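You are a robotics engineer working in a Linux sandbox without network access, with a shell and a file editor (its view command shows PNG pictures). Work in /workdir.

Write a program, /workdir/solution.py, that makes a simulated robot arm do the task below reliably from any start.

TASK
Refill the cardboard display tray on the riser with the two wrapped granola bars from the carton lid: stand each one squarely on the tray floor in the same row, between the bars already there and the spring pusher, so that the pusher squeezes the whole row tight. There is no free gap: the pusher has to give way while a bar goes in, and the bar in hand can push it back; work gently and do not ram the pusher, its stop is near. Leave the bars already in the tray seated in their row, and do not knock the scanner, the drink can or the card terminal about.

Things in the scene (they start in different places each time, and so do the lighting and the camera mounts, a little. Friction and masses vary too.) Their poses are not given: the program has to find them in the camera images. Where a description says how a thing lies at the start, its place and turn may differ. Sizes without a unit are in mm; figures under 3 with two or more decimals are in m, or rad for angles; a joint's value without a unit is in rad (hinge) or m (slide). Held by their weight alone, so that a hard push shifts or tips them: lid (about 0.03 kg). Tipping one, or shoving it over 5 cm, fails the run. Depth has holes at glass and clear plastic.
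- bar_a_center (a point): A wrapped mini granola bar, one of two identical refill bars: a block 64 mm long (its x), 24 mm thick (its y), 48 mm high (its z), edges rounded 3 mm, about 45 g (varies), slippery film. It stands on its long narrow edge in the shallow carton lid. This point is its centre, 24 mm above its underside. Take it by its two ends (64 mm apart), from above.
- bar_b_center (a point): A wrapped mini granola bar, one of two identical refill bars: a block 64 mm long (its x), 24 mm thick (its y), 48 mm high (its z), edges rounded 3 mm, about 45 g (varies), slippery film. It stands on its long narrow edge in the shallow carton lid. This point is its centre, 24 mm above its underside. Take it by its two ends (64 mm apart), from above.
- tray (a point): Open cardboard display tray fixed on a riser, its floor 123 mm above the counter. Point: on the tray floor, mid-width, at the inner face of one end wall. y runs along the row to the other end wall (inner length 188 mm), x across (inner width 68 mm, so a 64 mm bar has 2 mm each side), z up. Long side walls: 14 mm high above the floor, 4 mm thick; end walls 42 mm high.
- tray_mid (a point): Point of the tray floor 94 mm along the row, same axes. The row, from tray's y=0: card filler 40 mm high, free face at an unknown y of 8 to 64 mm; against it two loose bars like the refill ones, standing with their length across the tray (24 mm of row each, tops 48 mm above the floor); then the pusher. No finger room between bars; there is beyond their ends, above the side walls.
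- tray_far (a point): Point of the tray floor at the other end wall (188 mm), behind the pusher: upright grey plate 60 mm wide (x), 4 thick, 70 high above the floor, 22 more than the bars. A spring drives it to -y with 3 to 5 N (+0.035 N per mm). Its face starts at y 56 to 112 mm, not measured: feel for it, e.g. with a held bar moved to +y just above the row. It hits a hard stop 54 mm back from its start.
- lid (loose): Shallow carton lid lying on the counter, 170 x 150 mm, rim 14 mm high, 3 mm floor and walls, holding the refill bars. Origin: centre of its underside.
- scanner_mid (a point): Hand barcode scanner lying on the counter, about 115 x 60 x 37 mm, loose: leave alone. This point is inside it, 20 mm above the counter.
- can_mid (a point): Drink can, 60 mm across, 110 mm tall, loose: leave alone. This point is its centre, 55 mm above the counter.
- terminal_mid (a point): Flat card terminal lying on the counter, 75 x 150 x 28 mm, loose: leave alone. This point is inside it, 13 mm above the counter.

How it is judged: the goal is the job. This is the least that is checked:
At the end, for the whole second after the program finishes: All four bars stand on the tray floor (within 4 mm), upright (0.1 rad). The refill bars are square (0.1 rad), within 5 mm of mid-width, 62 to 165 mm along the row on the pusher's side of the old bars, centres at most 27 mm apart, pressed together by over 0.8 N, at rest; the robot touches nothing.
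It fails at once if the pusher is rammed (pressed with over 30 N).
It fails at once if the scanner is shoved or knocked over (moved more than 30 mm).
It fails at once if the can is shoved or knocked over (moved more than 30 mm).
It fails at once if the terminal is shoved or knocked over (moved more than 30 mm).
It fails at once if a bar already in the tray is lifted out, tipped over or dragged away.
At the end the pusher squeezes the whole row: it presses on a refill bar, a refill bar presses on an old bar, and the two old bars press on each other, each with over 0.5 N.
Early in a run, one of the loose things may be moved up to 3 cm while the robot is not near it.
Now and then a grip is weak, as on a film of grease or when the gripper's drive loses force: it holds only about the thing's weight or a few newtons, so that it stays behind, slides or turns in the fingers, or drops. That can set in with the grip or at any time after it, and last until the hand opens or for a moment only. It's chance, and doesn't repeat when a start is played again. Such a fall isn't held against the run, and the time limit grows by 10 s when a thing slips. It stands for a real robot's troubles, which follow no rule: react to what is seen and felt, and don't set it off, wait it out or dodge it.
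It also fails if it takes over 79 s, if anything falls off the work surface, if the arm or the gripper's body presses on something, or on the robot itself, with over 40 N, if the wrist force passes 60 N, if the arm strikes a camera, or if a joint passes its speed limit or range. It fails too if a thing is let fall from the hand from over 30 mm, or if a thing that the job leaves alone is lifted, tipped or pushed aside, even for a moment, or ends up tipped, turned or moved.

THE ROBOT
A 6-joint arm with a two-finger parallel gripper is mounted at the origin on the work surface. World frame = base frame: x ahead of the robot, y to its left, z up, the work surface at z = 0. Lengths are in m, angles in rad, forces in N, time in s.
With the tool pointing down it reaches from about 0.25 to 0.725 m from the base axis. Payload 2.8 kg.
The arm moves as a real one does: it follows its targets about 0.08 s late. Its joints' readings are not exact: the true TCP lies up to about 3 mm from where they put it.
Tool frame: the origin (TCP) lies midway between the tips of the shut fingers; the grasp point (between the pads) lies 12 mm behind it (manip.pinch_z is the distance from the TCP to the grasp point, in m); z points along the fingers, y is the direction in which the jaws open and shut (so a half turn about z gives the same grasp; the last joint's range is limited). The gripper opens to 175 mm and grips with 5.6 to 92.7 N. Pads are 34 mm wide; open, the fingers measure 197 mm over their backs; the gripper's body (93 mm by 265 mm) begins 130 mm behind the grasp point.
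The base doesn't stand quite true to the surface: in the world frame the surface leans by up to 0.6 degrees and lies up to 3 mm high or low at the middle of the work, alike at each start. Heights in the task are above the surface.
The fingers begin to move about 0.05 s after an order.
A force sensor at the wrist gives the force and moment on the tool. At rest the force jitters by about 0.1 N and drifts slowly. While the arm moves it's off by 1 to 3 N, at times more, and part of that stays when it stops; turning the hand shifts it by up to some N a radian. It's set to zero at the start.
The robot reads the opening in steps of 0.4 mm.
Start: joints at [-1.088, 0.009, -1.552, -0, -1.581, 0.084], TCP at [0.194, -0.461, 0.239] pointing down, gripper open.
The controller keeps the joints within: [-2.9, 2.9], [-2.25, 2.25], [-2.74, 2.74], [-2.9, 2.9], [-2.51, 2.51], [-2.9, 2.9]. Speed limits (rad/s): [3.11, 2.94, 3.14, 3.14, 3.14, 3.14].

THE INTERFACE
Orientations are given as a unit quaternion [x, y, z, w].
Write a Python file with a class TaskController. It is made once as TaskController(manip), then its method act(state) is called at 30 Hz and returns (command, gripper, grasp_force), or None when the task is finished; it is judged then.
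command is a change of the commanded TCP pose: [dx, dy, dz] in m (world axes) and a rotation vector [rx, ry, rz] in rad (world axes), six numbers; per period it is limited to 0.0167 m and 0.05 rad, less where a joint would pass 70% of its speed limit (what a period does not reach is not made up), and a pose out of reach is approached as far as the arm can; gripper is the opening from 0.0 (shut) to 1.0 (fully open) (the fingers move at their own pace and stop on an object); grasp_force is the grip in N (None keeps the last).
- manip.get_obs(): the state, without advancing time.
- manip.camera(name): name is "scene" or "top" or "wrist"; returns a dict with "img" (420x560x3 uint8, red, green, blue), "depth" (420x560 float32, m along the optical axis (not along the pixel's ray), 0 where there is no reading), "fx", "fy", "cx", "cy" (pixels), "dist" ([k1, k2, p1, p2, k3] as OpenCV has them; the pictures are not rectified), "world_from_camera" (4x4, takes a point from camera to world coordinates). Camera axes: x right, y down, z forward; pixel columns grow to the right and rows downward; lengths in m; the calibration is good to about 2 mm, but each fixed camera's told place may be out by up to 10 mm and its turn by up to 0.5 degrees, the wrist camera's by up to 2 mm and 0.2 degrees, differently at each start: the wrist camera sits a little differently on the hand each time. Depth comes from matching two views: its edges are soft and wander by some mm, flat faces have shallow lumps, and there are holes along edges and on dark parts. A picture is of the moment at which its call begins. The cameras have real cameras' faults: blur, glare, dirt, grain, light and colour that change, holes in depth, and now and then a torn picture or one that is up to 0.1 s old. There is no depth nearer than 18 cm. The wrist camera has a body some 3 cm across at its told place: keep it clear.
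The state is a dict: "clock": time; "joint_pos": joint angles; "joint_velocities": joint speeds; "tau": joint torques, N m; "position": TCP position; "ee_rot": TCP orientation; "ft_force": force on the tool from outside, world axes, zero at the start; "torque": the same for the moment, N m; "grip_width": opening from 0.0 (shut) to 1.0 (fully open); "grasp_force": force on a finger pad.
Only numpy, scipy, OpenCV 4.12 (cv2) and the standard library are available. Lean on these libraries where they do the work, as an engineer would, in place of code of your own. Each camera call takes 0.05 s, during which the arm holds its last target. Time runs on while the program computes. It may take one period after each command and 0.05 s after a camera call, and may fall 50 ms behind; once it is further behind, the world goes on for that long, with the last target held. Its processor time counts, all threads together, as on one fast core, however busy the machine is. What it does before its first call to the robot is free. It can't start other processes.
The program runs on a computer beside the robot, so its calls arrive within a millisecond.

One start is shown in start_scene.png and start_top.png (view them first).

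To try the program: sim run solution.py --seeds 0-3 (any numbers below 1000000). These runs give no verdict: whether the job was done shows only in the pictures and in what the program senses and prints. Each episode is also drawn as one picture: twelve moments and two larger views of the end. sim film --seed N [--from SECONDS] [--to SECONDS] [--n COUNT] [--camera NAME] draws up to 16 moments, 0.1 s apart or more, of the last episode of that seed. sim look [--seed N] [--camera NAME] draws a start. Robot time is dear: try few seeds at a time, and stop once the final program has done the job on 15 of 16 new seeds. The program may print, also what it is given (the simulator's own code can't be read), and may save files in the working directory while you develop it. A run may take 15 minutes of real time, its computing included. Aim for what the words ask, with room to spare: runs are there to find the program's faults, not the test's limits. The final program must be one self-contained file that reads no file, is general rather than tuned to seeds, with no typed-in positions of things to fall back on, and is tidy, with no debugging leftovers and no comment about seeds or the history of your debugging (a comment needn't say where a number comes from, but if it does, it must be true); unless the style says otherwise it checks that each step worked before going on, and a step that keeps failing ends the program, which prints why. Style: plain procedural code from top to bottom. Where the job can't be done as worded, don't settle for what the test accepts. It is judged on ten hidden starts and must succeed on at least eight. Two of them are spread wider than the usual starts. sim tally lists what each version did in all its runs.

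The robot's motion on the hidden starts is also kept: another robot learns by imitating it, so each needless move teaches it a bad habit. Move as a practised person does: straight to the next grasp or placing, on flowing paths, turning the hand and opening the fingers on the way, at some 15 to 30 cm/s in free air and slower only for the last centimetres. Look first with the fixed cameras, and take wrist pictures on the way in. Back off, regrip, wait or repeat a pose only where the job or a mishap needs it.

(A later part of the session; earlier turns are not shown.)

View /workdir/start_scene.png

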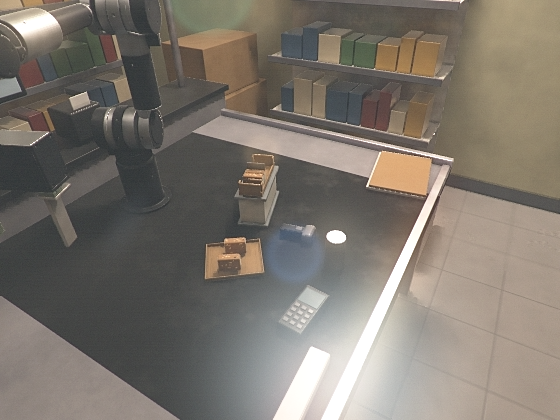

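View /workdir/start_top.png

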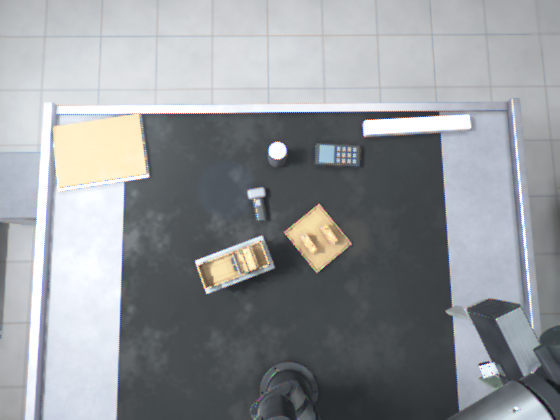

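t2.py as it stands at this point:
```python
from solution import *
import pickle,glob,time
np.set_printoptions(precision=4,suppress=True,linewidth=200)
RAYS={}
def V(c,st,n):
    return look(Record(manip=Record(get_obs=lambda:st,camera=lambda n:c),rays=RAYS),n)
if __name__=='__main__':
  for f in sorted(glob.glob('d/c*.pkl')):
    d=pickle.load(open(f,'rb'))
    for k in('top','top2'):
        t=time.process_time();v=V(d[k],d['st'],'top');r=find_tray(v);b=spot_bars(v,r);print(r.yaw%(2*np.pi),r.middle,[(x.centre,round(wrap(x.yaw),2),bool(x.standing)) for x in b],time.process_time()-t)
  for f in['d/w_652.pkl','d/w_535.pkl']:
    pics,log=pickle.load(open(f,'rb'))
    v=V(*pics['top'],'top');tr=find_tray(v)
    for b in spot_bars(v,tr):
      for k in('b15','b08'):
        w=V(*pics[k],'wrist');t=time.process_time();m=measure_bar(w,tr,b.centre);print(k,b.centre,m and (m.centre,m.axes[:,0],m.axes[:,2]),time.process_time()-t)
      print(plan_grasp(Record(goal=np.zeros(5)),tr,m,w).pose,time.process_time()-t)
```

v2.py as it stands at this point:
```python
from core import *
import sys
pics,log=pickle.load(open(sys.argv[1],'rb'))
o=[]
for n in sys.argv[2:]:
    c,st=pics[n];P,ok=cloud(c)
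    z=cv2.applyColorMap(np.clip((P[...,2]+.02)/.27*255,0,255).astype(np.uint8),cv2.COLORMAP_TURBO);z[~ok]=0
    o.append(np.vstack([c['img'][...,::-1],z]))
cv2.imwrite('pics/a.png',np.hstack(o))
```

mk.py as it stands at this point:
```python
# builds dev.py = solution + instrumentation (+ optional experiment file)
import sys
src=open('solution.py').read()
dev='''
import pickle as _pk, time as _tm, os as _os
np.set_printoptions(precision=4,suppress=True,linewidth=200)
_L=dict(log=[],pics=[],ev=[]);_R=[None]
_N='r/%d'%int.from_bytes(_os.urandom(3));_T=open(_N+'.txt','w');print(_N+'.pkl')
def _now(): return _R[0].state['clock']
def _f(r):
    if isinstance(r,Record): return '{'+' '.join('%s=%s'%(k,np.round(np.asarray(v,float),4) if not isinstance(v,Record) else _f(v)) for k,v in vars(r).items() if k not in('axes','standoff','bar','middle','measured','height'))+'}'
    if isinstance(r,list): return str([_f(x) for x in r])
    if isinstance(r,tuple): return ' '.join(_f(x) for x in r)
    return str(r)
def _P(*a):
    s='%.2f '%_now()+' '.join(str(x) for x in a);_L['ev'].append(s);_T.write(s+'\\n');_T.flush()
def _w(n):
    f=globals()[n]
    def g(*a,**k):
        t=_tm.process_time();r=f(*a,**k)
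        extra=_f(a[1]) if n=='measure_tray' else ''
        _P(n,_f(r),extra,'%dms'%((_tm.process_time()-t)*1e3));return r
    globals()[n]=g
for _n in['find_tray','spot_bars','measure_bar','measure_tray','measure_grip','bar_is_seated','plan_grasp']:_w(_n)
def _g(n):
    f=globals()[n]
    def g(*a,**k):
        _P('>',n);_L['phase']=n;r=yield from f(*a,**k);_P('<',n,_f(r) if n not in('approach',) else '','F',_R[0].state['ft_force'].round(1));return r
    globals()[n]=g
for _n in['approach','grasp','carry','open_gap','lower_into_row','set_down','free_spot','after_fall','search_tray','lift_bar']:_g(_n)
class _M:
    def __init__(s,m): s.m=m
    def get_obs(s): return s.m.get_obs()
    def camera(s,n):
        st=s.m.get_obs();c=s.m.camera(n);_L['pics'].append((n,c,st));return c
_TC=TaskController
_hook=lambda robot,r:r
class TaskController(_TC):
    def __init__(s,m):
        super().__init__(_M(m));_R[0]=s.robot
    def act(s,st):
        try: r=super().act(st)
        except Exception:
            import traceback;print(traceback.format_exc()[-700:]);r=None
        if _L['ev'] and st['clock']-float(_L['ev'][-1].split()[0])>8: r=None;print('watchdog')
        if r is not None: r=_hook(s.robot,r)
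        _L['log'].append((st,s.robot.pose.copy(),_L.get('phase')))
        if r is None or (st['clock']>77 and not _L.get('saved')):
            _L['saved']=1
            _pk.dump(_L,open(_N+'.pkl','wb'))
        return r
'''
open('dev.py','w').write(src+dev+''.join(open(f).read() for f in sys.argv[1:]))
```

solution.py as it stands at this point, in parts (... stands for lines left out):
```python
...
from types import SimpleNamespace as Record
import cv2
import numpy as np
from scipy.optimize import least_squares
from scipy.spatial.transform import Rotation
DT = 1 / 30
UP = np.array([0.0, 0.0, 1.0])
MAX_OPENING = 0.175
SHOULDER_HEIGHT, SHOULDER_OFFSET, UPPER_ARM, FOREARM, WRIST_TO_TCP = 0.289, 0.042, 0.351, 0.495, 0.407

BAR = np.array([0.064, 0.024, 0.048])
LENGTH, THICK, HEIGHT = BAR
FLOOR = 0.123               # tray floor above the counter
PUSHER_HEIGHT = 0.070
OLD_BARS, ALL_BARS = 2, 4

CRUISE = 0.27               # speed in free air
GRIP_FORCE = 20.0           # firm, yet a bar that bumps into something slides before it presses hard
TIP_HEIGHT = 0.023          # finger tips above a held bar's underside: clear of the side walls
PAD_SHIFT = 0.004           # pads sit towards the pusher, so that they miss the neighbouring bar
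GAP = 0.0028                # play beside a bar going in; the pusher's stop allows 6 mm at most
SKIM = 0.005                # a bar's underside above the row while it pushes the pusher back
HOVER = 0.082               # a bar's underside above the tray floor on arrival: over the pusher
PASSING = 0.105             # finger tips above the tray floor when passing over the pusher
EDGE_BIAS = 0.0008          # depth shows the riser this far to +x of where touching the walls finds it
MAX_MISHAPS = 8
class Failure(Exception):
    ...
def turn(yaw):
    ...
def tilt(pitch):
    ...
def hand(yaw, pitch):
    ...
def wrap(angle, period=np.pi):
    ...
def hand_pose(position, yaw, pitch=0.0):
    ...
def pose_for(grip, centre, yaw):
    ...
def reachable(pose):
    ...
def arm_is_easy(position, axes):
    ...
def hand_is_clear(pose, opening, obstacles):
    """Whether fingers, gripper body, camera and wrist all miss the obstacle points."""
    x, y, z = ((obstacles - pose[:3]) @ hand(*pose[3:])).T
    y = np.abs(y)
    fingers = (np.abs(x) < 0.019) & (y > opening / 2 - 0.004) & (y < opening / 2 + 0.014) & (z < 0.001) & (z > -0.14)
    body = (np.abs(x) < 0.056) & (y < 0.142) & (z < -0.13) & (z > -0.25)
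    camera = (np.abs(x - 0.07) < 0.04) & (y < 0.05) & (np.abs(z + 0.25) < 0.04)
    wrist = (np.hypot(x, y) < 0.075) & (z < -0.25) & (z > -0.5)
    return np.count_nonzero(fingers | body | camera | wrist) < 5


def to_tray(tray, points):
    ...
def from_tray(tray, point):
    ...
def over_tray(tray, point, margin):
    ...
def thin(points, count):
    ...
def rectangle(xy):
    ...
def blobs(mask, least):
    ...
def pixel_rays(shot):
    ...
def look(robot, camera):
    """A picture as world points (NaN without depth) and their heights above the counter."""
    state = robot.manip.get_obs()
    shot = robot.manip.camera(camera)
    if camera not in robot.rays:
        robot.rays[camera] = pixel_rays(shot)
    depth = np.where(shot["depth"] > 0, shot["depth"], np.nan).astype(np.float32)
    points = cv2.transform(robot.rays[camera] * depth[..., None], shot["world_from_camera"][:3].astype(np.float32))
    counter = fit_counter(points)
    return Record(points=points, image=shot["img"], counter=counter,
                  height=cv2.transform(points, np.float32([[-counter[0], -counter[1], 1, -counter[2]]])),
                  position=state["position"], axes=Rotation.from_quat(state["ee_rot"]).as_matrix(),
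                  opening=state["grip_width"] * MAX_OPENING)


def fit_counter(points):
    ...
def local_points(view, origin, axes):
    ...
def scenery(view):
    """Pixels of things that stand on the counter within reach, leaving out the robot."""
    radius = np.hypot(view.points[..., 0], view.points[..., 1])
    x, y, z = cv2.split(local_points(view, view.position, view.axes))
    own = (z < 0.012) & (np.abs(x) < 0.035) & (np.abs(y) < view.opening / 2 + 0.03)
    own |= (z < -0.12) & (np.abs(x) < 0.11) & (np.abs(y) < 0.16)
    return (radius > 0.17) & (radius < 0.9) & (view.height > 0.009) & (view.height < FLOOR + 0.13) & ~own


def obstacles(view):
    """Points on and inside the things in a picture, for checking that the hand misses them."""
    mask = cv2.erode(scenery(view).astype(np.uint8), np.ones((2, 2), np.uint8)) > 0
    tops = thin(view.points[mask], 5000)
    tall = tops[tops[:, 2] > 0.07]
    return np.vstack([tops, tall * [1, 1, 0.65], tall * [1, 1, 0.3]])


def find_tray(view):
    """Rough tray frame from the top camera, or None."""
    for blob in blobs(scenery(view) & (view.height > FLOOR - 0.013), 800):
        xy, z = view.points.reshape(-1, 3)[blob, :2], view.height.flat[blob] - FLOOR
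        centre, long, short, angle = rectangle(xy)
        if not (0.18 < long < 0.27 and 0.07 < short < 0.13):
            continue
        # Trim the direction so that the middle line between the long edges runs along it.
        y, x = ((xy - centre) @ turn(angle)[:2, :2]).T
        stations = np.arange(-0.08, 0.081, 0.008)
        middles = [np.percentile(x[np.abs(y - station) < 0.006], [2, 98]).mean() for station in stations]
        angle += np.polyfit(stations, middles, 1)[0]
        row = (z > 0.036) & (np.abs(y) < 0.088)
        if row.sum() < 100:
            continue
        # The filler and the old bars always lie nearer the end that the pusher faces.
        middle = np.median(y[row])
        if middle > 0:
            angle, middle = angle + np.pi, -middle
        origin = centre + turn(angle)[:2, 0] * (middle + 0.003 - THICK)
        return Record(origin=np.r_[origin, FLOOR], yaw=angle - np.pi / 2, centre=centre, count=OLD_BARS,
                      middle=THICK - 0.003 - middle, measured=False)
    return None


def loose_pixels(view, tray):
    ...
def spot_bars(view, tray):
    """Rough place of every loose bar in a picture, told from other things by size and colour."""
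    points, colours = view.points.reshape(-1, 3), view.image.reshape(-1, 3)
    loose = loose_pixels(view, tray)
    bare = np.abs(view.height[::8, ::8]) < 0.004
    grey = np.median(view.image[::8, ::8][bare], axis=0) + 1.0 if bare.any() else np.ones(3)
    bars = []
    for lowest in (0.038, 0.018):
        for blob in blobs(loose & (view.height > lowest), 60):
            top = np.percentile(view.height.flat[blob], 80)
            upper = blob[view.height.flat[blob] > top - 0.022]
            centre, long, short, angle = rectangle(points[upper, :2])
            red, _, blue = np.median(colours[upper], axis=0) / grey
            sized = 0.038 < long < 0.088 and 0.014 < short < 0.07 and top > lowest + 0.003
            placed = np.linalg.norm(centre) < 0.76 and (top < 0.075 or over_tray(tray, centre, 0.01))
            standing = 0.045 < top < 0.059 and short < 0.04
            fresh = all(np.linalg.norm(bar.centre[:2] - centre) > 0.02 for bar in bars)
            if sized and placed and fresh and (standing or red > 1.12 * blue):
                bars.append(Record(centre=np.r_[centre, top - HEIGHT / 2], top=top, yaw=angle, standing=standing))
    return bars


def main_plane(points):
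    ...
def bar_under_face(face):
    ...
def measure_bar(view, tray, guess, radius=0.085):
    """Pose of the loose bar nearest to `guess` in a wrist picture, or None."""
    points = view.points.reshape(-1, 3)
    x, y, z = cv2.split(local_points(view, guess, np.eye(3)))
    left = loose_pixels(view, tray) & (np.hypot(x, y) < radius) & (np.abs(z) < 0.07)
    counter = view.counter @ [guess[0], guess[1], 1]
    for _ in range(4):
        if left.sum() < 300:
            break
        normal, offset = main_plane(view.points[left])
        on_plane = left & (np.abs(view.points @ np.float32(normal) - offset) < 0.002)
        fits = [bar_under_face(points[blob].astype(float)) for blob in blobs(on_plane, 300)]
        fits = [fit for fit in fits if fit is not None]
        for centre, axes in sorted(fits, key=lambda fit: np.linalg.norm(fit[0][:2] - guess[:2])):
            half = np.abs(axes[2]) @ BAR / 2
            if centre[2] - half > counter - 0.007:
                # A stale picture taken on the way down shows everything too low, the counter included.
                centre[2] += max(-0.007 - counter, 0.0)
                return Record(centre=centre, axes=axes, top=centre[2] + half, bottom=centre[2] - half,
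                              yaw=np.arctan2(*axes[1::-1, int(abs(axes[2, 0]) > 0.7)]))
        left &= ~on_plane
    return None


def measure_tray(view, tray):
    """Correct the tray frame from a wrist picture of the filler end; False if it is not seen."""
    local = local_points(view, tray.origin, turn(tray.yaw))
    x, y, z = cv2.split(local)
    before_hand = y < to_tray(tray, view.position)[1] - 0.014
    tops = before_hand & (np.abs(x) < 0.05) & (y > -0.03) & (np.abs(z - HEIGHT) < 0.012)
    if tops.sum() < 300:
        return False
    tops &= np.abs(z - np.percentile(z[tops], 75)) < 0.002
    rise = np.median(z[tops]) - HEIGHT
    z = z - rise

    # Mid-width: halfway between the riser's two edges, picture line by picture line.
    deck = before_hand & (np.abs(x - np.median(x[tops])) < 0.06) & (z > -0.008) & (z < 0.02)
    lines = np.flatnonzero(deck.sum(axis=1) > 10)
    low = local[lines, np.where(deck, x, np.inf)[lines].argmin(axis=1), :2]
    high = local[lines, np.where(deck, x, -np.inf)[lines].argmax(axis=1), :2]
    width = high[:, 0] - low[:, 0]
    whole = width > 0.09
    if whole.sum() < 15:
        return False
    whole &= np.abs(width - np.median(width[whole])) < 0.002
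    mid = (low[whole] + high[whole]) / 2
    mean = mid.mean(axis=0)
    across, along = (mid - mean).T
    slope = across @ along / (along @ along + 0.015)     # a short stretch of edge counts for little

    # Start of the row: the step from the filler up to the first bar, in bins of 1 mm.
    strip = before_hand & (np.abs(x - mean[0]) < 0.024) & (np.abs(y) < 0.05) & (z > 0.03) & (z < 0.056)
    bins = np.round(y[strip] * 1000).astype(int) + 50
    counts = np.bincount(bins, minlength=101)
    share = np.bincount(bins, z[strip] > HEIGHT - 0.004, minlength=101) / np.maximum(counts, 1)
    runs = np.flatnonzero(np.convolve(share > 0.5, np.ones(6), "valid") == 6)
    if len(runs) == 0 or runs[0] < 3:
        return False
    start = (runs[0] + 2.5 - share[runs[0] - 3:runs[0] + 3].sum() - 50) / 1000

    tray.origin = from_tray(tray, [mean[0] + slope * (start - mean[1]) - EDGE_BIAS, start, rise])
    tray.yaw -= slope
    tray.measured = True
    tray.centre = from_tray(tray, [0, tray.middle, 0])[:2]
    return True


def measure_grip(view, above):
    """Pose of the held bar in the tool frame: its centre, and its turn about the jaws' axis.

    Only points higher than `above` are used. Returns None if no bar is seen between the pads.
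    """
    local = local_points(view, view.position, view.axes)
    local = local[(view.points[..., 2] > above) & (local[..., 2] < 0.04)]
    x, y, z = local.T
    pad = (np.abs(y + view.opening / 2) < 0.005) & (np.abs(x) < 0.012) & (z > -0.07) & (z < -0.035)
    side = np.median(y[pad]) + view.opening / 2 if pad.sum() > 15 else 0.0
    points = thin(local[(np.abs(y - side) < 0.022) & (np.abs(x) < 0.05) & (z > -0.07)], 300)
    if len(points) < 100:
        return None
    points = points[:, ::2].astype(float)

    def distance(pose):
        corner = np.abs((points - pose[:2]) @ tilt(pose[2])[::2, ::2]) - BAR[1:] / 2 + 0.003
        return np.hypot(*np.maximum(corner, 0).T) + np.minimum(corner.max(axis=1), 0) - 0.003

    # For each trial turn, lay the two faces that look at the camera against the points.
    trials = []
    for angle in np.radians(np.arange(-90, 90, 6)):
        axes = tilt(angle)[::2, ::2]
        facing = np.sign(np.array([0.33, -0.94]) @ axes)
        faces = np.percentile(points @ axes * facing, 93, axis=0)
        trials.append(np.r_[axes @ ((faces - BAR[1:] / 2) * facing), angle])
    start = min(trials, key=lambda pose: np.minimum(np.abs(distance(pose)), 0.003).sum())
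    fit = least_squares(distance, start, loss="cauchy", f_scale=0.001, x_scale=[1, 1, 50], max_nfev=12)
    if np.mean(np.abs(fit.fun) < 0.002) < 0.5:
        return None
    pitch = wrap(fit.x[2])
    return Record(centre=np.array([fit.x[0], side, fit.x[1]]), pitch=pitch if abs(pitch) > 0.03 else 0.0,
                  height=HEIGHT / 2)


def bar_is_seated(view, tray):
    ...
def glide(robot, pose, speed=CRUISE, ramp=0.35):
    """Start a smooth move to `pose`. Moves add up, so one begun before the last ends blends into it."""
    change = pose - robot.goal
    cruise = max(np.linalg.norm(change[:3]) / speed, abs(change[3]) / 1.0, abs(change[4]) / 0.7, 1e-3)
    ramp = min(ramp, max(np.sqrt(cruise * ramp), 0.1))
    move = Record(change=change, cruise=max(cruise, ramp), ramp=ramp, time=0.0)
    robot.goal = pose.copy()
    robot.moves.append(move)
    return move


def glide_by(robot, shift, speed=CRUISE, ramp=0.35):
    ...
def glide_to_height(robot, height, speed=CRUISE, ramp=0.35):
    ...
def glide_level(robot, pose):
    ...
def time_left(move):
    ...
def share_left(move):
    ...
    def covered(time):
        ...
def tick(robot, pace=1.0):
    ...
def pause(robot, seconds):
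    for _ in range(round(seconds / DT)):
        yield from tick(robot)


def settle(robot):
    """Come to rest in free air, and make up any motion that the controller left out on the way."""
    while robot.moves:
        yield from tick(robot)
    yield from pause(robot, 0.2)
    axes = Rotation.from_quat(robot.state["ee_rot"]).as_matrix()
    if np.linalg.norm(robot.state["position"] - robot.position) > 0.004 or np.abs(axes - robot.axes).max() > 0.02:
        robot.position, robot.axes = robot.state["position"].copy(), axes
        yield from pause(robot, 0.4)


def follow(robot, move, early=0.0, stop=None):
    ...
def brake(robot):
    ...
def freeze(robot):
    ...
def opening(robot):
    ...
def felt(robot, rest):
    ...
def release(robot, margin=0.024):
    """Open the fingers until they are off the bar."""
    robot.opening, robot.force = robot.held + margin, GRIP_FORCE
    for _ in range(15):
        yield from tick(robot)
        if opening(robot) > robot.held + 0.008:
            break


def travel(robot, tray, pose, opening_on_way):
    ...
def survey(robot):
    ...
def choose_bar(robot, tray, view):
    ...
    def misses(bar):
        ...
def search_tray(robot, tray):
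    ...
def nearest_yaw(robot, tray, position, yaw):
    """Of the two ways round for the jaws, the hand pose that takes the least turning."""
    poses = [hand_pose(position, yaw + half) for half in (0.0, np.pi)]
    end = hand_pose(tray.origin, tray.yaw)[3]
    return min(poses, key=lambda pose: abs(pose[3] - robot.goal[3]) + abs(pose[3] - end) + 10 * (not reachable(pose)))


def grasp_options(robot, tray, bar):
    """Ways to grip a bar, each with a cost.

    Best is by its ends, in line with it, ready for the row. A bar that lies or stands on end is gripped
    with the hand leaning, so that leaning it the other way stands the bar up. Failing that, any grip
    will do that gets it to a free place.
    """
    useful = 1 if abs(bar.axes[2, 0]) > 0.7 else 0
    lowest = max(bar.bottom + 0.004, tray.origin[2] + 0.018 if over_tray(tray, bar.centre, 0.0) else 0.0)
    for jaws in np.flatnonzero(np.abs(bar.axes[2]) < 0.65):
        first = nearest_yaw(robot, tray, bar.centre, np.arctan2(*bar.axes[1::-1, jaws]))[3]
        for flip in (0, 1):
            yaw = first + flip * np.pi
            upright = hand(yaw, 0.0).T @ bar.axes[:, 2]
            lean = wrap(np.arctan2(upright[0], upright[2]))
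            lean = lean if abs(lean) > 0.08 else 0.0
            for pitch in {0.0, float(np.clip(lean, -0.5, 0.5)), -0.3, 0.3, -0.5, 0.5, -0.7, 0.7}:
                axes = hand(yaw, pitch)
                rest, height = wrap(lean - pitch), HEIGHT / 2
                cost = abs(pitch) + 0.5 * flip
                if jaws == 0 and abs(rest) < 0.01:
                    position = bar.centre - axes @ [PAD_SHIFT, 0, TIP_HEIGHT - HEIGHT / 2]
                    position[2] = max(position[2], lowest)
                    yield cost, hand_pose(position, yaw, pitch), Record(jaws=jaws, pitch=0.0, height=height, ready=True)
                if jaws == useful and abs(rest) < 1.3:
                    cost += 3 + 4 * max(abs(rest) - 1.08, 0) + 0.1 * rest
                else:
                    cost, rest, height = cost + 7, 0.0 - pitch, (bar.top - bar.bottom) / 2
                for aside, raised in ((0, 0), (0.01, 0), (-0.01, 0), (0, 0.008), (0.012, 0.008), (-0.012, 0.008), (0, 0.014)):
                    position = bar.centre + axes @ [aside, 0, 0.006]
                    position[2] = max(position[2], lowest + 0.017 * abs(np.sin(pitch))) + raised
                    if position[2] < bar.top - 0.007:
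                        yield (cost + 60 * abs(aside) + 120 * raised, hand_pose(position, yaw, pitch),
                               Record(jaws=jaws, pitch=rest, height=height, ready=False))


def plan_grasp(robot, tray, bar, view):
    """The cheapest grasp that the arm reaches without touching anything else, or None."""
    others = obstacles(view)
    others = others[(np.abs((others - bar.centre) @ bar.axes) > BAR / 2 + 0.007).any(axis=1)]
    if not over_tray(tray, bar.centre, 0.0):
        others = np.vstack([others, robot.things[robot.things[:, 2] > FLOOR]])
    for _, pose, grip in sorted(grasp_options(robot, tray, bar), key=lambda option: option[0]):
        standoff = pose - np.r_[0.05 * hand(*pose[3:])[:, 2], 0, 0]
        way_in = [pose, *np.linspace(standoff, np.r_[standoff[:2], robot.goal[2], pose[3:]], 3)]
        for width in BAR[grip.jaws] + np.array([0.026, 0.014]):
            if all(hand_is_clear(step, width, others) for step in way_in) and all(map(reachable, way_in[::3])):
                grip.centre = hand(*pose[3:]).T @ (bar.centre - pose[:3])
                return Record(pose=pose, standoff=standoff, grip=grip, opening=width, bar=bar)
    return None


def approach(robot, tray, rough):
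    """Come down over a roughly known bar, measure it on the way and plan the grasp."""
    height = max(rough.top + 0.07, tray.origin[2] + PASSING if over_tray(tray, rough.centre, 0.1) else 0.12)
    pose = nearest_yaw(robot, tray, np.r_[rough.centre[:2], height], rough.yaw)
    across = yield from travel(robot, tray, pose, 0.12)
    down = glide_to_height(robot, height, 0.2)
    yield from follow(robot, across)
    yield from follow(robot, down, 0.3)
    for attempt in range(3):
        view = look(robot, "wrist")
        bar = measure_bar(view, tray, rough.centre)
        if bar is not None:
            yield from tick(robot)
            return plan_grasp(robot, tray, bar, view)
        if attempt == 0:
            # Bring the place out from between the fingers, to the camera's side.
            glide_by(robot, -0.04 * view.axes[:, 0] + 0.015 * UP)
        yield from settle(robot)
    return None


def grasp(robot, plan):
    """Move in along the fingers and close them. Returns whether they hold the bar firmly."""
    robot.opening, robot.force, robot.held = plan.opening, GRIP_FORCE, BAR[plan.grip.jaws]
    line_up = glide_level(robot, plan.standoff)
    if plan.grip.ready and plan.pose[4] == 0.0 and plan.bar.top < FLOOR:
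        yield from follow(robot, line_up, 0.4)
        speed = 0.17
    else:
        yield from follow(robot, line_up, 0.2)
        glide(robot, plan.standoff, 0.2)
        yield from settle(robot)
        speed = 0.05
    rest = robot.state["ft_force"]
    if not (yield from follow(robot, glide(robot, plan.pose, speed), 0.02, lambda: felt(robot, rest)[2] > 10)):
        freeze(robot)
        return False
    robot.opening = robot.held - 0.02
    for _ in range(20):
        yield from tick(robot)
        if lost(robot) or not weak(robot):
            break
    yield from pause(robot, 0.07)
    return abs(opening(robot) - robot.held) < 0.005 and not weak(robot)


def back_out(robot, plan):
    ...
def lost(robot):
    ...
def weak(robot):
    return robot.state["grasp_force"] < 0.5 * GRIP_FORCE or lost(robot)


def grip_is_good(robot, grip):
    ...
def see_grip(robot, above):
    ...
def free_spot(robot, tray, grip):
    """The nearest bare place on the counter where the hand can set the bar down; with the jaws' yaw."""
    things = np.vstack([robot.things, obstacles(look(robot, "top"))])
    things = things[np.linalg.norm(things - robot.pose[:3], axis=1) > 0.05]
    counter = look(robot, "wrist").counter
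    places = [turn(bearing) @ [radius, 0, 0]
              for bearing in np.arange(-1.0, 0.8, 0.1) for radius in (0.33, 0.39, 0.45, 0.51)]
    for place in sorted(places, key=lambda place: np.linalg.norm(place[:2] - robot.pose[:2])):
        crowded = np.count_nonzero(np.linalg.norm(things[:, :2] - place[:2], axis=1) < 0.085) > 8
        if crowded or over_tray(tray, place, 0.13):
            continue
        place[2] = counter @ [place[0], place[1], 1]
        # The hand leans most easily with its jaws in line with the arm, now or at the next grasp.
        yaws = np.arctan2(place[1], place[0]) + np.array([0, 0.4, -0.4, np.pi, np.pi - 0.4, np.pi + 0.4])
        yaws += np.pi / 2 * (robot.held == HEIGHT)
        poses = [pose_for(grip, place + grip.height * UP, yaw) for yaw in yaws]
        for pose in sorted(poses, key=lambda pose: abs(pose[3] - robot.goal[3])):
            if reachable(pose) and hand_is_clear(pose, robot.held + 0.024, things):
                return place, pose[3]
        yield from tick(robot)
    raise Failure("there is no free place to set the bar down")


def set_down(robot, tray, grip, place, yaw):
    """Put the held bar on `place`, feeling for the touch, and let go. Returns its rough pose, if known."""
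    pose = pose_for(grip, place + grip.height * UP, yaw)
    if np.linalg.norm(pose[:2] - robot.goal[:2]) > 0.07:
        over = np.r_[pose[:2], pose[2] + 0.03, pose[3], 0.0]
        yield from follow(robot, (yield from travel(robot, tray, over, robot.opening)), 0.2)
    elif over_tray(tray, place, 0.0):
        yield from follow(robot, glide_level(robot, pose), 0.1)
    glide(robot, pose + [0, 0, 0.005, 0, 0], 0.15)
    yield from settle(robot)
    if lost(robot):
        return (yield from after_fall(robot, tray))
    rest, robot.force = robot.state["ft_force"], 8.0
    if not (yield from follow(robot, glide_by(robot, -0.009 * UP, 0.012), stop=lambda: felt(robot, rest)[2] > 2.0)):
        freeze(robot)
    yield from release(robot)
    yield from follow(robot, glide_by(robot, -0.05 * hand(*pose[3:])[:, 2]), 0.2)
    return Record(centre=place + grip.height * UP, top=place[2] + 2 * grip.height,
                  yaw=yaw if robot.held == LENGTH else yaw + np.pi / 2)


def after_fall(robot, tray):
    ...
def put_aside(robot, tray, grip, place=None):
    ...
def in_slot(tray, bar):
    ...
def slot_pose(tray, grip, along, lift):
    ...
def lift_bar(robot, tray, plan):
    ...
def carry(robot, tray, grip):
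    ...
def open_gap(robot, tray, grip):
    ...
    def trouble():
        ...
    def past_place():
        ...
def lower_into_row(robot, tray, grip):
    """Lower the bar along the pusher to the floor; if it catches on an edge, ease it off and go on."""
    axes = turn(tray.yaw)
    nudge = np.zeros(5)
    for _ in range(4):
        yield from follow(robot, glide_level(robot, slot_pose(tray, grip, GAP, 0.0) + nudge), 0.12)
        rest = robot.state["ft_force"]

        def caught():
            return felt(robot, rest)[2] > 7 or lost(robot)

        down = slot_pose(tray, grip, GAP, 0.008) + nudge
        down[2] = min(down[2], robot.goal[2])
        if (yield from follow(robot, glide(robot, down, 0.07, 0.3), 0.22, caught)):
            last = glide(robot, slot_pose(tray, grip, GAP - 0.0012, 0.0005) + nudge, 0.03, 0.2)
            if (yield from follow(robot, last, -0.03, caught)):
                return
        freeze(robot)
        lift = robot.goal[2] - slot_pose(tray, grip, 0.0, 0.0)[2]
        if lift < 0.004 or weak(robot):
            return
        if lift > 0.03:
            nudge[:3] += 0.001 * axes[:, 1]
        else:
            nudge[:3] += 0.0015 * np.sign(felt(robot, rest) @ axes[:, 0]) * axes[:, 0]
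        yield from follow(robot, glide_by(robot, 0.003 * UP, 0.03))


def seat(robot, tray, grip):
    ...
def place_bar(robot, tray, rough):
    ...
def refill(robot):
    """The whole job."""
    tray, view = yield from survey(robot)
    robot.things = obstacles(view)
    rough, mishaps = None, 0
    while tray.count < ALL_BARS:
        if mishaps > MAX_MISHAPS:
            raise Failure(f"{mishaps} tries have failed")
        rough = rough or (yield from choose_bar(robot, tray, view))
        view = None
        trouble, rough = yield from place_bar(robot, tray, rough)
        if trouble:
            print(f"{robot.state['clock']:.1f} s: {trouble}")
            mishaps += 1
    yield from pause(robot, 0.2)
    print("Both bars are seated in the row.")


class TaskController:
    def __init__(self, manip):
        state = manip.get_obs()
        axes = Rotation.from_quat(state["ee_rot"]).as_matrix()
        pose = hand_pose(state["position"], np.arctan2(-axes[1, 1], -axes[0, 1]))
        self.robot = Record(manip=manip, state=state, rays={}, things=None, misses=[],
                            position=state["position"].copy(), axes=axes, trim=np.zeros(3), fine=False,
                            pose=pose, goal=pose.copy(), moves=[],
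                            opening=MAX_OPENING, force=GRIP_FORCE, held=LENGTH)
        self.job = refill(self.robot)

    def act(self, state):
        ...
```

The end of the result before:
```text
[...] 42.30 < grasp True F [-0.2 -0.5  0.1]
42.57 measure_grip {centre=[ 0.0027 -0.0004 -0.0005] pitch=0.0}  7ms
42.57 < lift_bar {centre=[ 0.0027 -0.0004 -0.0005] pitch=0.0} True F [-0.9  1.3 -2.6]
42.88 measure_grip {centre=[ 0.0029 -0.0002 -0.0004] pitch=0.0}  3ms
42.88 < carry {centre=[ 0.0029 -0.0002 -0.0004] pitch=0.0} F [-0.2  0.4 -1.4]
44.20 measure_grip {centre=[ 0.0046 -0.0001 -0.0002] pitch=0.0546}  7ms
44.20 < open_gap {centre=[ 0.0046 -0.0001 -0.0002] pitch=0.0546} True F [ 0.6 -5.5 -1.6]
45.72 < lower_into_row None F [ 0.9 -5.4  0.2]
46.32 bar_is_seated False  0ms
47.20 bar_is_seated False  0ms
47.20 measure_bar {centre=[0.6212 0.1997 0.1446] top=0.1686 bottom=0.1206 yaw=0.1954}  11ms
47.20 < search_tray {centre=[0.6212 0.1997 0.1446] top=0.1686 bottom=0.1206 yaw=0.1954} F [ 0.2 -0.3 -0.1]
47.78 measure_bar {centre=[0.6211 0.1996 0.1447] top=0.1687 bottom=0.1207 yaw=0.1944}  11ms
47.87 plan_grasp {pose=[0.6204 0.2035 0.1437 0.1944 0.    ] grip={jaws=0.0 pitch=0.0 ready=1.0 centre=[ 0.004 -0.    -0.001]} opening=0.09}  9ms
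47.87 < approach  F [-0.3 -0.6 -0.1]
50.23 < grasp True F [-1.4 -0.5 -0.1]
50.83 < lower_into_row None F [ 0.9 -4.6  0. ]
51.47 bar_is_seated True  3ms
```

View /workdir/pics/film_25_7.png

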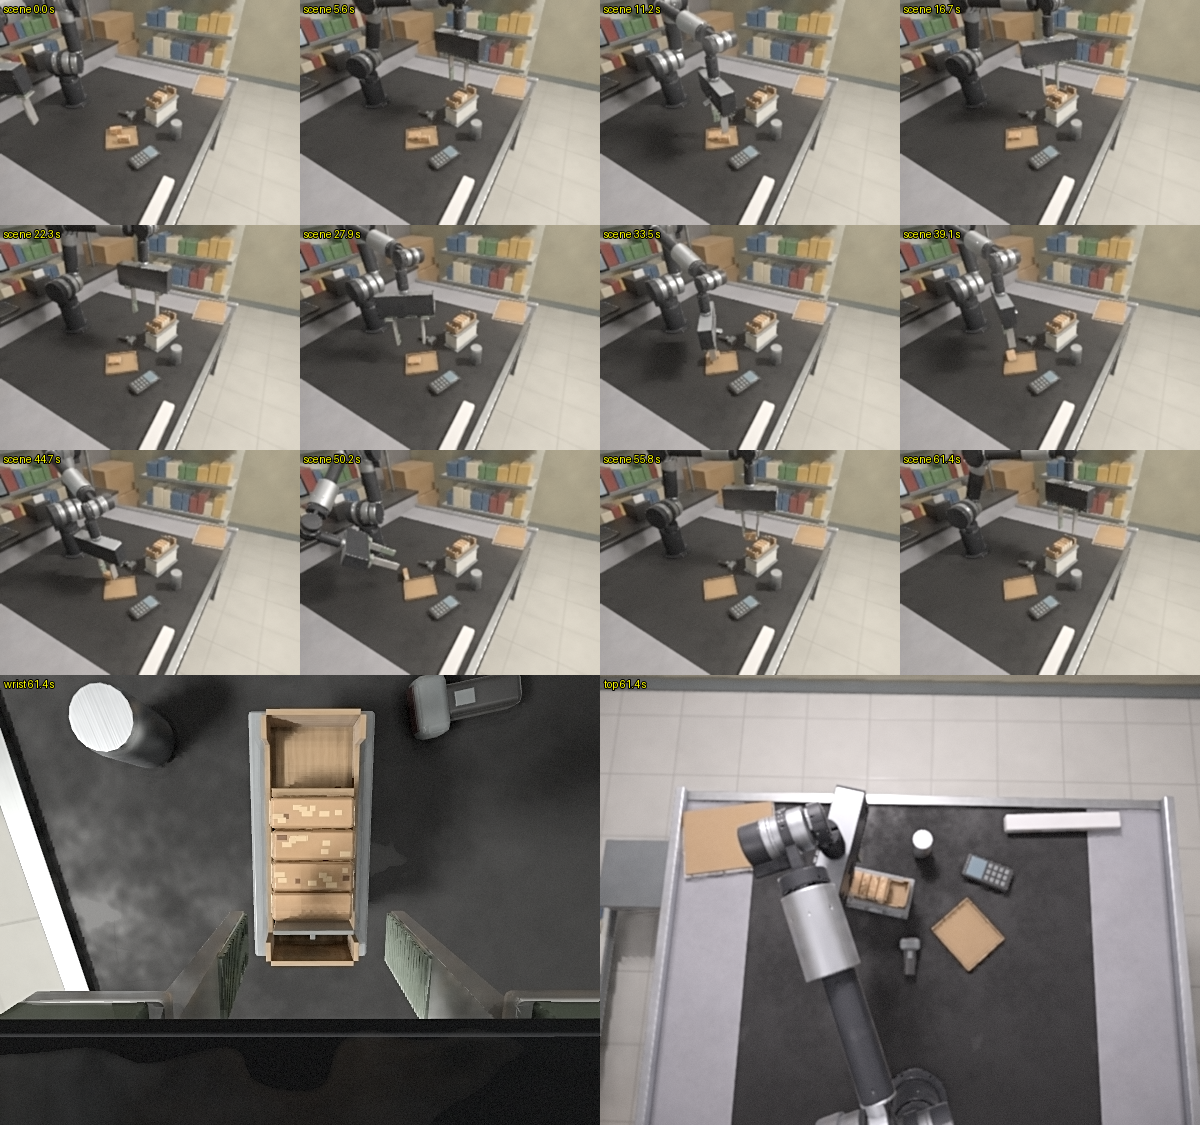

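```bash
cd /workdir; cat > t4.py <<'E'
from t2 import *
def patch(view,centre,axes,sign):
    x,y,z=cv2.split(local_points(view,centre,axes))
    m=(np.abs(x)<.027)&(np.abs(y)<.008)&(np.abs(z*sign-.024)<.004)
    return m
tiles=[]
for f in sorted(glob.glob('r/*.pkl')):
    try: L=pickle.load(open(f,'rb'))
    except Exception: continue
    if len(L['pics'])<5: continue
    n,c,st=L['pics'][0];tr=find_tray(V(c,st,n))
    for n,c,st in L['pics']:
        if n!='wrist' or st['grip_width']<.6 or st['position'][2]>.19: continue
        v=V(c,st,n);b=measure_bar(v,tr,np.r_[st['position'][:2],.024])
        if b is None or abs(b.axes[2,2])<.9: continue
        m=patch(v,b.centre,b.axes,1);r,cc=np.nonzero(m);r0,c0=int(r.mean()),int(cc.mean())
        m2=cv2.morphologyEx(m.astype(np.uint8),cv2.MORPH_CLOSE,np.ones((7,7),np.uint8))>0
        g=cv2.GaussianBlur(v.image.astype(np.float32),(0,0),1.0)
        w=m2.astype(np.float32);bg=cv2.GaussianBlur(g*w[...,None],(0,0),4)/(cv2.GaussianBlur(w,(0,0),4)[...,None]+1e-6)
        d=np.abs(g-bg)[m2].max(axis=1);s=np.percentile(d,95)
        t=cv2.resize(v.image[r0-25:r0+25,c0-50:c0+50,::-1],None,fx=3,fy=3,interpolation=cv2.INTER_NEAREST)
        cv2.putText(t,'%.1f %s %.0f'%(s,f[2:-4],st['clock']),(2,14),0,.5,(255,0,0),2);tiles.append(t)
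while len(tiles)%6: tiles.append(tiles[0]*0)
cv2.imwrite('pics/a.png',np.vstack([np.hstack(tiles[i:i+6]) for i in range(0,len(tiles),6)]))
E
python3 t4.py
```

View /workdir/pics/a.png

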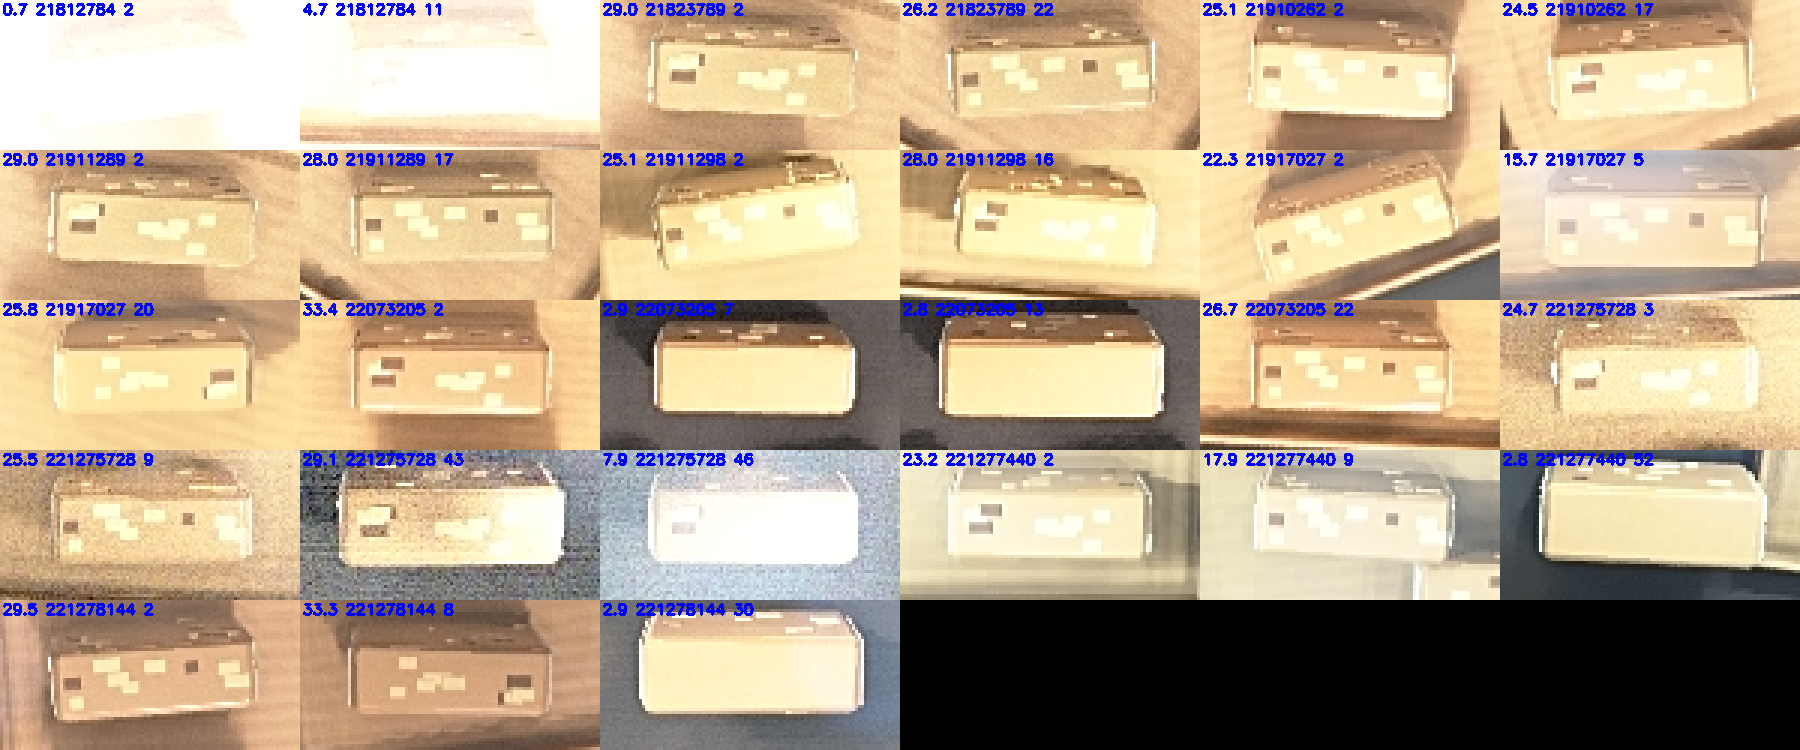

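```bash
cd /workdir; python3 - <<'E'
s=open('solution.py').read()
def rep(a,b):
    global s
    assert s.count(a)==1,(s.count(a),a)
    s=s.replace(a,b)
rep("GRIP_FORCE = 20.0           # firm, yet a bar that bumps into something slides before it presses hard",
"FIRM_GRIP = 45.0            # keeps a bar from turning in the fingers while it pushes the pusher\nLIGHT_GRIP = 22.0           # lets a bar that bumps into something slide before it presses hard")
rep("< 0.5 * GRIP_FORCE","< 0.5 * LIGHT_GRIP")
rep("plan.opening, GRIP_FORCE, BAR","plan.opening, LIGHT_GRIP, BAR")
rep("robot.held + margin, GRIP_FORCE","robot.held + margin, LIGHT_GRIP")
rep("force=GRIP_FORCE, held=LENGTH","force=LIGHT_GRIP, held=LENGTH, mishaps=0")
rep('''    yield from pause(robot, 0.07)
    return abs(opening(robot) - robot.held) < 0.005''','''    if abs(opening(robot) - robot.held) < 0.005:
        robot.force = FIRM_GRIP
    yield from pause(robot, 0.07)
    return abs(opening(robot) - robot.held) < 0.005''')
rep('''        if (yield from follow(robot, glide(robot, down, 0.07, 0.3), 0.22, caught)):
            last = glide(robot, slot_pose(tray, grip, GAP - 0.0012, 0.0005) + nudge, 0.03, 0.2)
            if (yield from follow(robot, last, -0.03, caught)):
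                return
''','''        descent = glide(robot, down, 0.07, 0.3)
        free = yield from follow(robot, descent, 0.42, caught)
        robot.force = LIGHT_GRIP
        if free and (yield from follow(robot, descent, 0.22, caught)):
            last = glide(robot, slot_pose(tray, grip, GAP - 0.0012, 0.0008) + nudge, 0.03, 0.2)
            if (yield from follow(robot, last, -0.03, caught)):
                return
''')
rep("abs(change[4]) / 0.7","abs(change[4]) / 0.85")
# obstacles
rep('''    return Record(points=points, image=shot["img"], counter=counter,
''','''    return Record(points=points, image=shot["img"], counter=counter, eye=shot["world_from_camera"][:3, 3],
                  close=camera == "wrist",
''')
rep("(view.height > 0.009) & (view.height < FLOOR + 0.13) & ~own","(view.height > (0.007 if view.close else 0.01)) & (view.height < FLOOR + 0.13) & ~own")
rep(s[s.index("def obstacles"):s.index("def find_tray")],'''def warm_pixels(view):
    """Pixels of the colour of cardboard and wrappers, judged against the counter's grey."""
    bare = view.image[::8, ::8][np.abs(view.height[::8, ::8]) < 0.004]
    red, _, blue = np.median(bare, axis=0) + 1.0 if len(bare) else np.ones(3)
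    return view.image[..., 0] > np.float32(1.15 * red / blue) * view.image[..., 2]


def obstacles(view):
    """Points on and inside the things in a picture, for checking that the hand misses them."""
    mask = scenery(view)
    if not view.close:
        # From afar the lid is too low to show in depth, and single pixels are noise.
        mask |= warm_pixels(view) & (np.abs(view.height) < 0.02) & (view.image[..., 0] > 130)
        mask = cv2.erode(mask.astype(np.uint8), np.ones((2, 2), np.uint8)) > 0
    tops = view.points[::2, ::2][mask[::2, ::2]]
    tops[:, 2] = np.maximum(tops[:, 2], RIM)
    tall = tops[tops[:, 2] > 0.07][::3]
    return np.vstack([tops, tall * [1, 1, 0.65], tall * [1, 1, 0.3]])


''')
rep("OLD_BARS, ALL","RIM = 0.014                 # the lid's rim, which depth shows lower than it is\nOLD_BARS, ALL")
rep("wrist) < 5","wrist) < 4")
rep("axis=1) < 0.085) > 8","axis=1) < 0.095) > 4")
rep('''    points, colours = view.points.reshape(-1, 3), view.image.reshape(-1, 3)
    loose = loose_pixels(view, tray)
    bare = np.abs(view.height[::8, ::8]) < 0.004
    grey = np.median(view.image[::8, ::8][bare], axis=0) + 1.0 if bare.any() else np.ones(3)
''','''    points, loose, warm = view.points.reshape(-1, 3), loose_pixels(view, tray), warm_pixels(view)
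''')
rep('''            red, _, blue = np.median(colours[upper], axis=0) / grey
''','')
rep("red > 1.12 * blue","warm.flat[upper].mean() > 0.5")
rep("yaw=angle, standing=standing))","yaw=angle, up=None,\n                                   standing=standing))")
rep("bottom=centre[2] - half,\n","bottom=centre[2] - half, up=None,\n")
rep('''def measure_tray''','''def see_which_way_up(view, bar):
    """Direction of the bar's printed top (its underside is plain), or None if the picture does not tell."""
    sight = (view.eye - bar.centre) / np.linalg.norm(view.eye - bar.centre)
    facing = sight @ bar.axes[:, 2]
    x, y, z = cv2.split(local_points(view, bar.centre, bar.axes))
    face = (np.abs(x) < 0.027) & (np.abs(y) < 0.007) & (np.abs(z * np.sign(facing) - HEIGHT / 2) < 0.005)
    if abs(facing) < 0.4 or face.sum() < 200:
        return None
    left, top, width, height = cv2.boundingRect(face.astype(np.uint8))
    window = np.s_[top:top + height, left:left + width]
    weight = cv2.morphologyEx(face.astype(np.float32), cv2.MORPH_CLOSE, np.ones((7, 7)))[window]

    def blurred(sigma):
        total = cv2.GaussianBlur(view.image[window] * weight[..., None], (0, 0), sigma)
        return (total / (cv2.GaussianBlur(weight, (0, 0), sigma)[..., None] + 1e-6))[weight > 0]

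    contrast = np.percentile(np.abs(blurred(1.2) - blurred(4.0)).max(axis=1), 96)
    if contrast > 9.0:
        return bar.axes[:, 2] * np.sign(facing)
    if contrast < 6.5 and np.median(view.image[face][:, 2]) < 235:
        return -bar.axes[:, 2] * np.sign(facing)
    return None


def measure_tray''')
rep("height=HEIGHT / 2)\n","height=HEIGHT / 2, up=None)\n")
rep(s[s.index("def grasp_options"):s.index("def plan_grasp")],'''def turns_wanted(bar, yaw):
    """Turns about the jaws' axis that bring a bar nearer to upright, each with its height after the turn."""
    x, _, z = hand(yaw, 0.0).T @ (bar.axes[:, 2] if bar.up is None else bar.up)
    lean = np.arctan2(-x, -z)
    if bar.up is None:
        return [(wrap(lean), HEIGHT), (wrap(lean) - np.pi * np.sign(wrap(lean) + 1e-9), HEIGHT)]
    if abs(lean) > 2.2:     # upside down: lay it flat first
        return [(wrap(lean + quarter, 2 * np.pi), THICK) for quarter in (np.pi / 2, -np.pi / 2)]
    return [(lean, HEIGHT)]


def grasp_options(robot, tray, bar):
    """Ways to grip a bar: a cost, a hand pose and how the bar will then lie in the hand.

    Best is by its ends, in line with it, ready for the row. A bar that is not upright is gripped with
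    the hand leaning, so that leaning it the other way turns the bar. Failing that, any grip will do
    that gets it to a free place.
    """
    useful = 1 if abs(bar.axes[2, 0]) > 0.7 else 0
    lowest = max(bar.bottom + 0.004, tray.origin[2] + 0.018 if over_tray(tray, bar.centre, 0.0) else 0.0)
    options = []

    def add_shifted(cost, yaw, pitch, **grip):
        for aside, raised in ((0, 0), (0.01, 0), (-0.01, 0), (0, 0.008), (0.012, 0.008), (-0.012, 0.008), (0, 0.014)):
            position = bar.centre + hand(yaw, pitch) @ [aside, 0, 0.006]
            position[2] = max(position[2], lowest + PAD_WIDTH / 2 * abs(np.sin(pitch))) + raised
            if position[2] < bar.top - 0.007:
                options.append((cost + 60 * abs(aside) + 120 * raised, hand_pose(position, yaw, pitch),
                                Record(ready=False, **grip)))

    for jaws in np.flatnonzero(np.abs(bar.axes[2]) < 0.65):
        first = nearest_yaw(robot, tray, bar.centre, np.arctan2(*bar.axes[1::-1, jaws]))[3]
        for cost, yaw in ((0.0, first), (0.5, first + np.pi)):
            for lean, height in turns_wanted(bar, yaw) if jaws == useful else []:
                if jaws == 0 and abs(lean) < 0.5:
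                    position = bar.centre - hand(yaw, lean) @ [PAD_SHIFT, 0, TIP_HEIGHT - HEIGHT / 2]
                    position[2] = max(position[2], lowest)
                    options.append((cost, hand_pose(position, yaw, round(lean, 3)),
                                    Record(ready=True, jaws=jaws, pitch=0.0, height=HEIGHT / 2)))
                for pitch in (0.0, -0.3, 0.3, -0.5, 0.5, -0.7, 0.7):
                    if abs(lean - pitch) < 1.3:
                        add_shifted(cost + 3 + abs(pitch) + 4 * max(abs(lean - pitch) - 1.08, 0), yaw, pitch,
                                    jaws=jaws, pitch=lean - pitch, height=height / 2)
            for pitch in (0.0, -0.4, 0.4, -0.7, 0.7):
                add_shifted(cost + 7 + abs(pitch), yaw, pitch, jaws=jaws, pitch=-pitch, height=(bar.top - bar.bottom) / 2)
    return sorted(options, key=lambda option: option[0])


def things_around(robot, tray, bar, view):
    """Obstacle points near a bar, without the bar itself."""
    others = obstacles(view)
    others = others[(np.abs((others - bar.centre) @ bar.axes) > BAR / 2 + 0.007).any(axis=1)]
    if over_tray(tray, bar.centre, 0.0):
        return others
    return np.vstack([others, robot.things[robot.things[:, 2] > FLOOR]])


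''')
rep("RIM = ","PAD_WIDTH = 0.034\nRIM = ")
rep(s[s.index("def plan_grasp"):s.index("        standoff = pose")],'''def plan_grasp(robot, tray, bar, others):
    """The cheapest grasp that the arm reaches without touching anything else, or None."""
    for _, pose, grip in grasp_options(robot, tray, bar):
''')
rep('''(bar.centre - pose[:3])
''','''(bar.centre - pose[:3])
                grip.up = None if bar.up is None else hand(*pose[3:]).T @ bar.up
''')
rep('''def approach(''','''def find_top(robot, tray, bar, rough, view, others):
    """Which way the top of a bar points that may have tumbled; None if that cannot be told."""
    up = see_which_way_up(view, bar)
    if up is not None:
        return up
    if rough.up is not None and abs(rough.up @ bar.axes[:, 2]) > 0.7:
        return bar.axes[:, 2] * np.sign(rough.up @ bar.axes[:, 2])
    if abs(bar.axes[2, 2]) > 0.6:
        return None
    # It lies on its side: lean the camera over to see one of its narrow faces.
    first = nearest_yaw(robot, tray, bar.centre, bar.yaw)[3]
    for yaw in (first, first + np.pi):
        along = hand(yaw, -0.5)[:, 2]
        pose = hand_pose(bar.centre + along * (robot.goal[2] - bar.centre[2]) / along[2], yaw, -0.5)
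        if reachable(pose) and hand_is_clear(pose, robot.opening, others):
            glide(robot, pose)
            yield from settle(robot)
            return see_which_way_up(look(robot, "wrist"), bar)
    return None


def approach(''')
rep('''            yield from tick(robot)
            return plan_grasp(robot, tray, bar, view)
''','''            others = things_around(robot, tray, bar, view)
            yield from tick(robot)
            if robot.mishaps:
                bar.up = yield from find_top(robot, tray, bar, rough, view, others)
            return plan_grasp(robot, tray, bar, others)
''')
rep('''    pose = pose_for(grip, place + grip.height * UP, yaw)
    if np.linalg.norm(pose[:2]''','''    pose = pose_for(grip, place + grip.height * UP, yaw)
    pose[2] = max(pose[2], place[2] + PAD_WIDTH / 2 * abs(np.sin(pose[4])) + 0.007)
    if np.linalg.norm(pose[:2]''')
rep("yaw=yaw if robot.held == LENGTH else yaw + np.pi / 2)","yaw=yaw if robot.held == LENGTH else yaw + np.pi / 2,\n                  up=None if grip.up is None else hand(*pose[3:]) @ grip.up)")
rep("    rough, mishaps = None, 0\n","    rough = None\n")
rep("if mishaps > MAX","if robot.mishaps > MAX");rep("{mishaps}","{robot.mishaps}");rep("            mishaps += 1","            robot.mishaps += 1")
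open('solution.py','w').write(s)
s=open('mk.py').read()
s=s.replace("'plan_grasp']","'plan_grasp','see_which_way_up']").replace("if k not in('axes','standoff'","if v is not None and k not in('axes','standoff'")
open('mk.py','w').write(s)
E
cat > t5.py <<'E'
from t2 import *
for f in sorted(glob.glob('r/*.pkl')):
    try: L=pickle.load(open(f,'rb'))
    except Exception: continue
    if len(L['pics'])<5: continue
    n,c,st=L['pics'][0];v=V(c,st,n);tr=find_tray(v);th=obstacles(v)
    for n,c,st in L['pics']:
        if n!='wrist' or st['grip_width']<.6 or st['position'][2]>.19: continue
        v=V(c,st,n);t=time.process_time();b=measure_bar(v,tr,np.r_[st['position'][:2],.024])
        if b is None: print(f,'none');continue
        rob=Record(goal=np.r_[st['position'][:2],.12,0,0],things=th);o=things_around(rob,tr,b,v);t1=time.process_time()
        b.up=see_which_way_up(v,b);p=plan_grasp(rob,tr,b,o)
        print(f,round(st['clock']),b.axes[:,2].round(1),b.up,p and (p.pose[3:],p.grip.ready,p.grip.pitch,p.opening),len(o),'%.3f %.3f'%(t1-t,time.process_time()-t1))
E
python3 t5.py
```

```text
Traceback (most recent call last):
  File "/workdir/t5.py", line 12, in <module>
    b.up=see_which_way_up(v,b);p=plan_grasp(rob,tr,b,o)
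                                 ~~~~~~~~~~^^^^^^^^^^^^
  File "/workdir/solution.py", line 694, in plan_grasp
    for _, pose, grip in grasp_options(robot, tray, bar):
                         ~~~~~~~~~~~~~^^^^^^^^^^^^^^^^^^
  File "/workdir/solution.py", line 676, in grasp_options
    add_shifted(cost + 3 + abs(pitch) + 4 * max(abs(lean - pitch) - 1.08, 0), yaw, pitch,
    ~~~~~~~~~~~^^^^^^^^^^^^^^^^^^^^^^^^^^^^^^^^^^^^^^^^^^^^^^^^^^^^^^^^^^^^^^^^^^^^^^^^^^
TypeError: grasp_options.<locals>.add_shifted() got multiple values for argument 'pitch'
```

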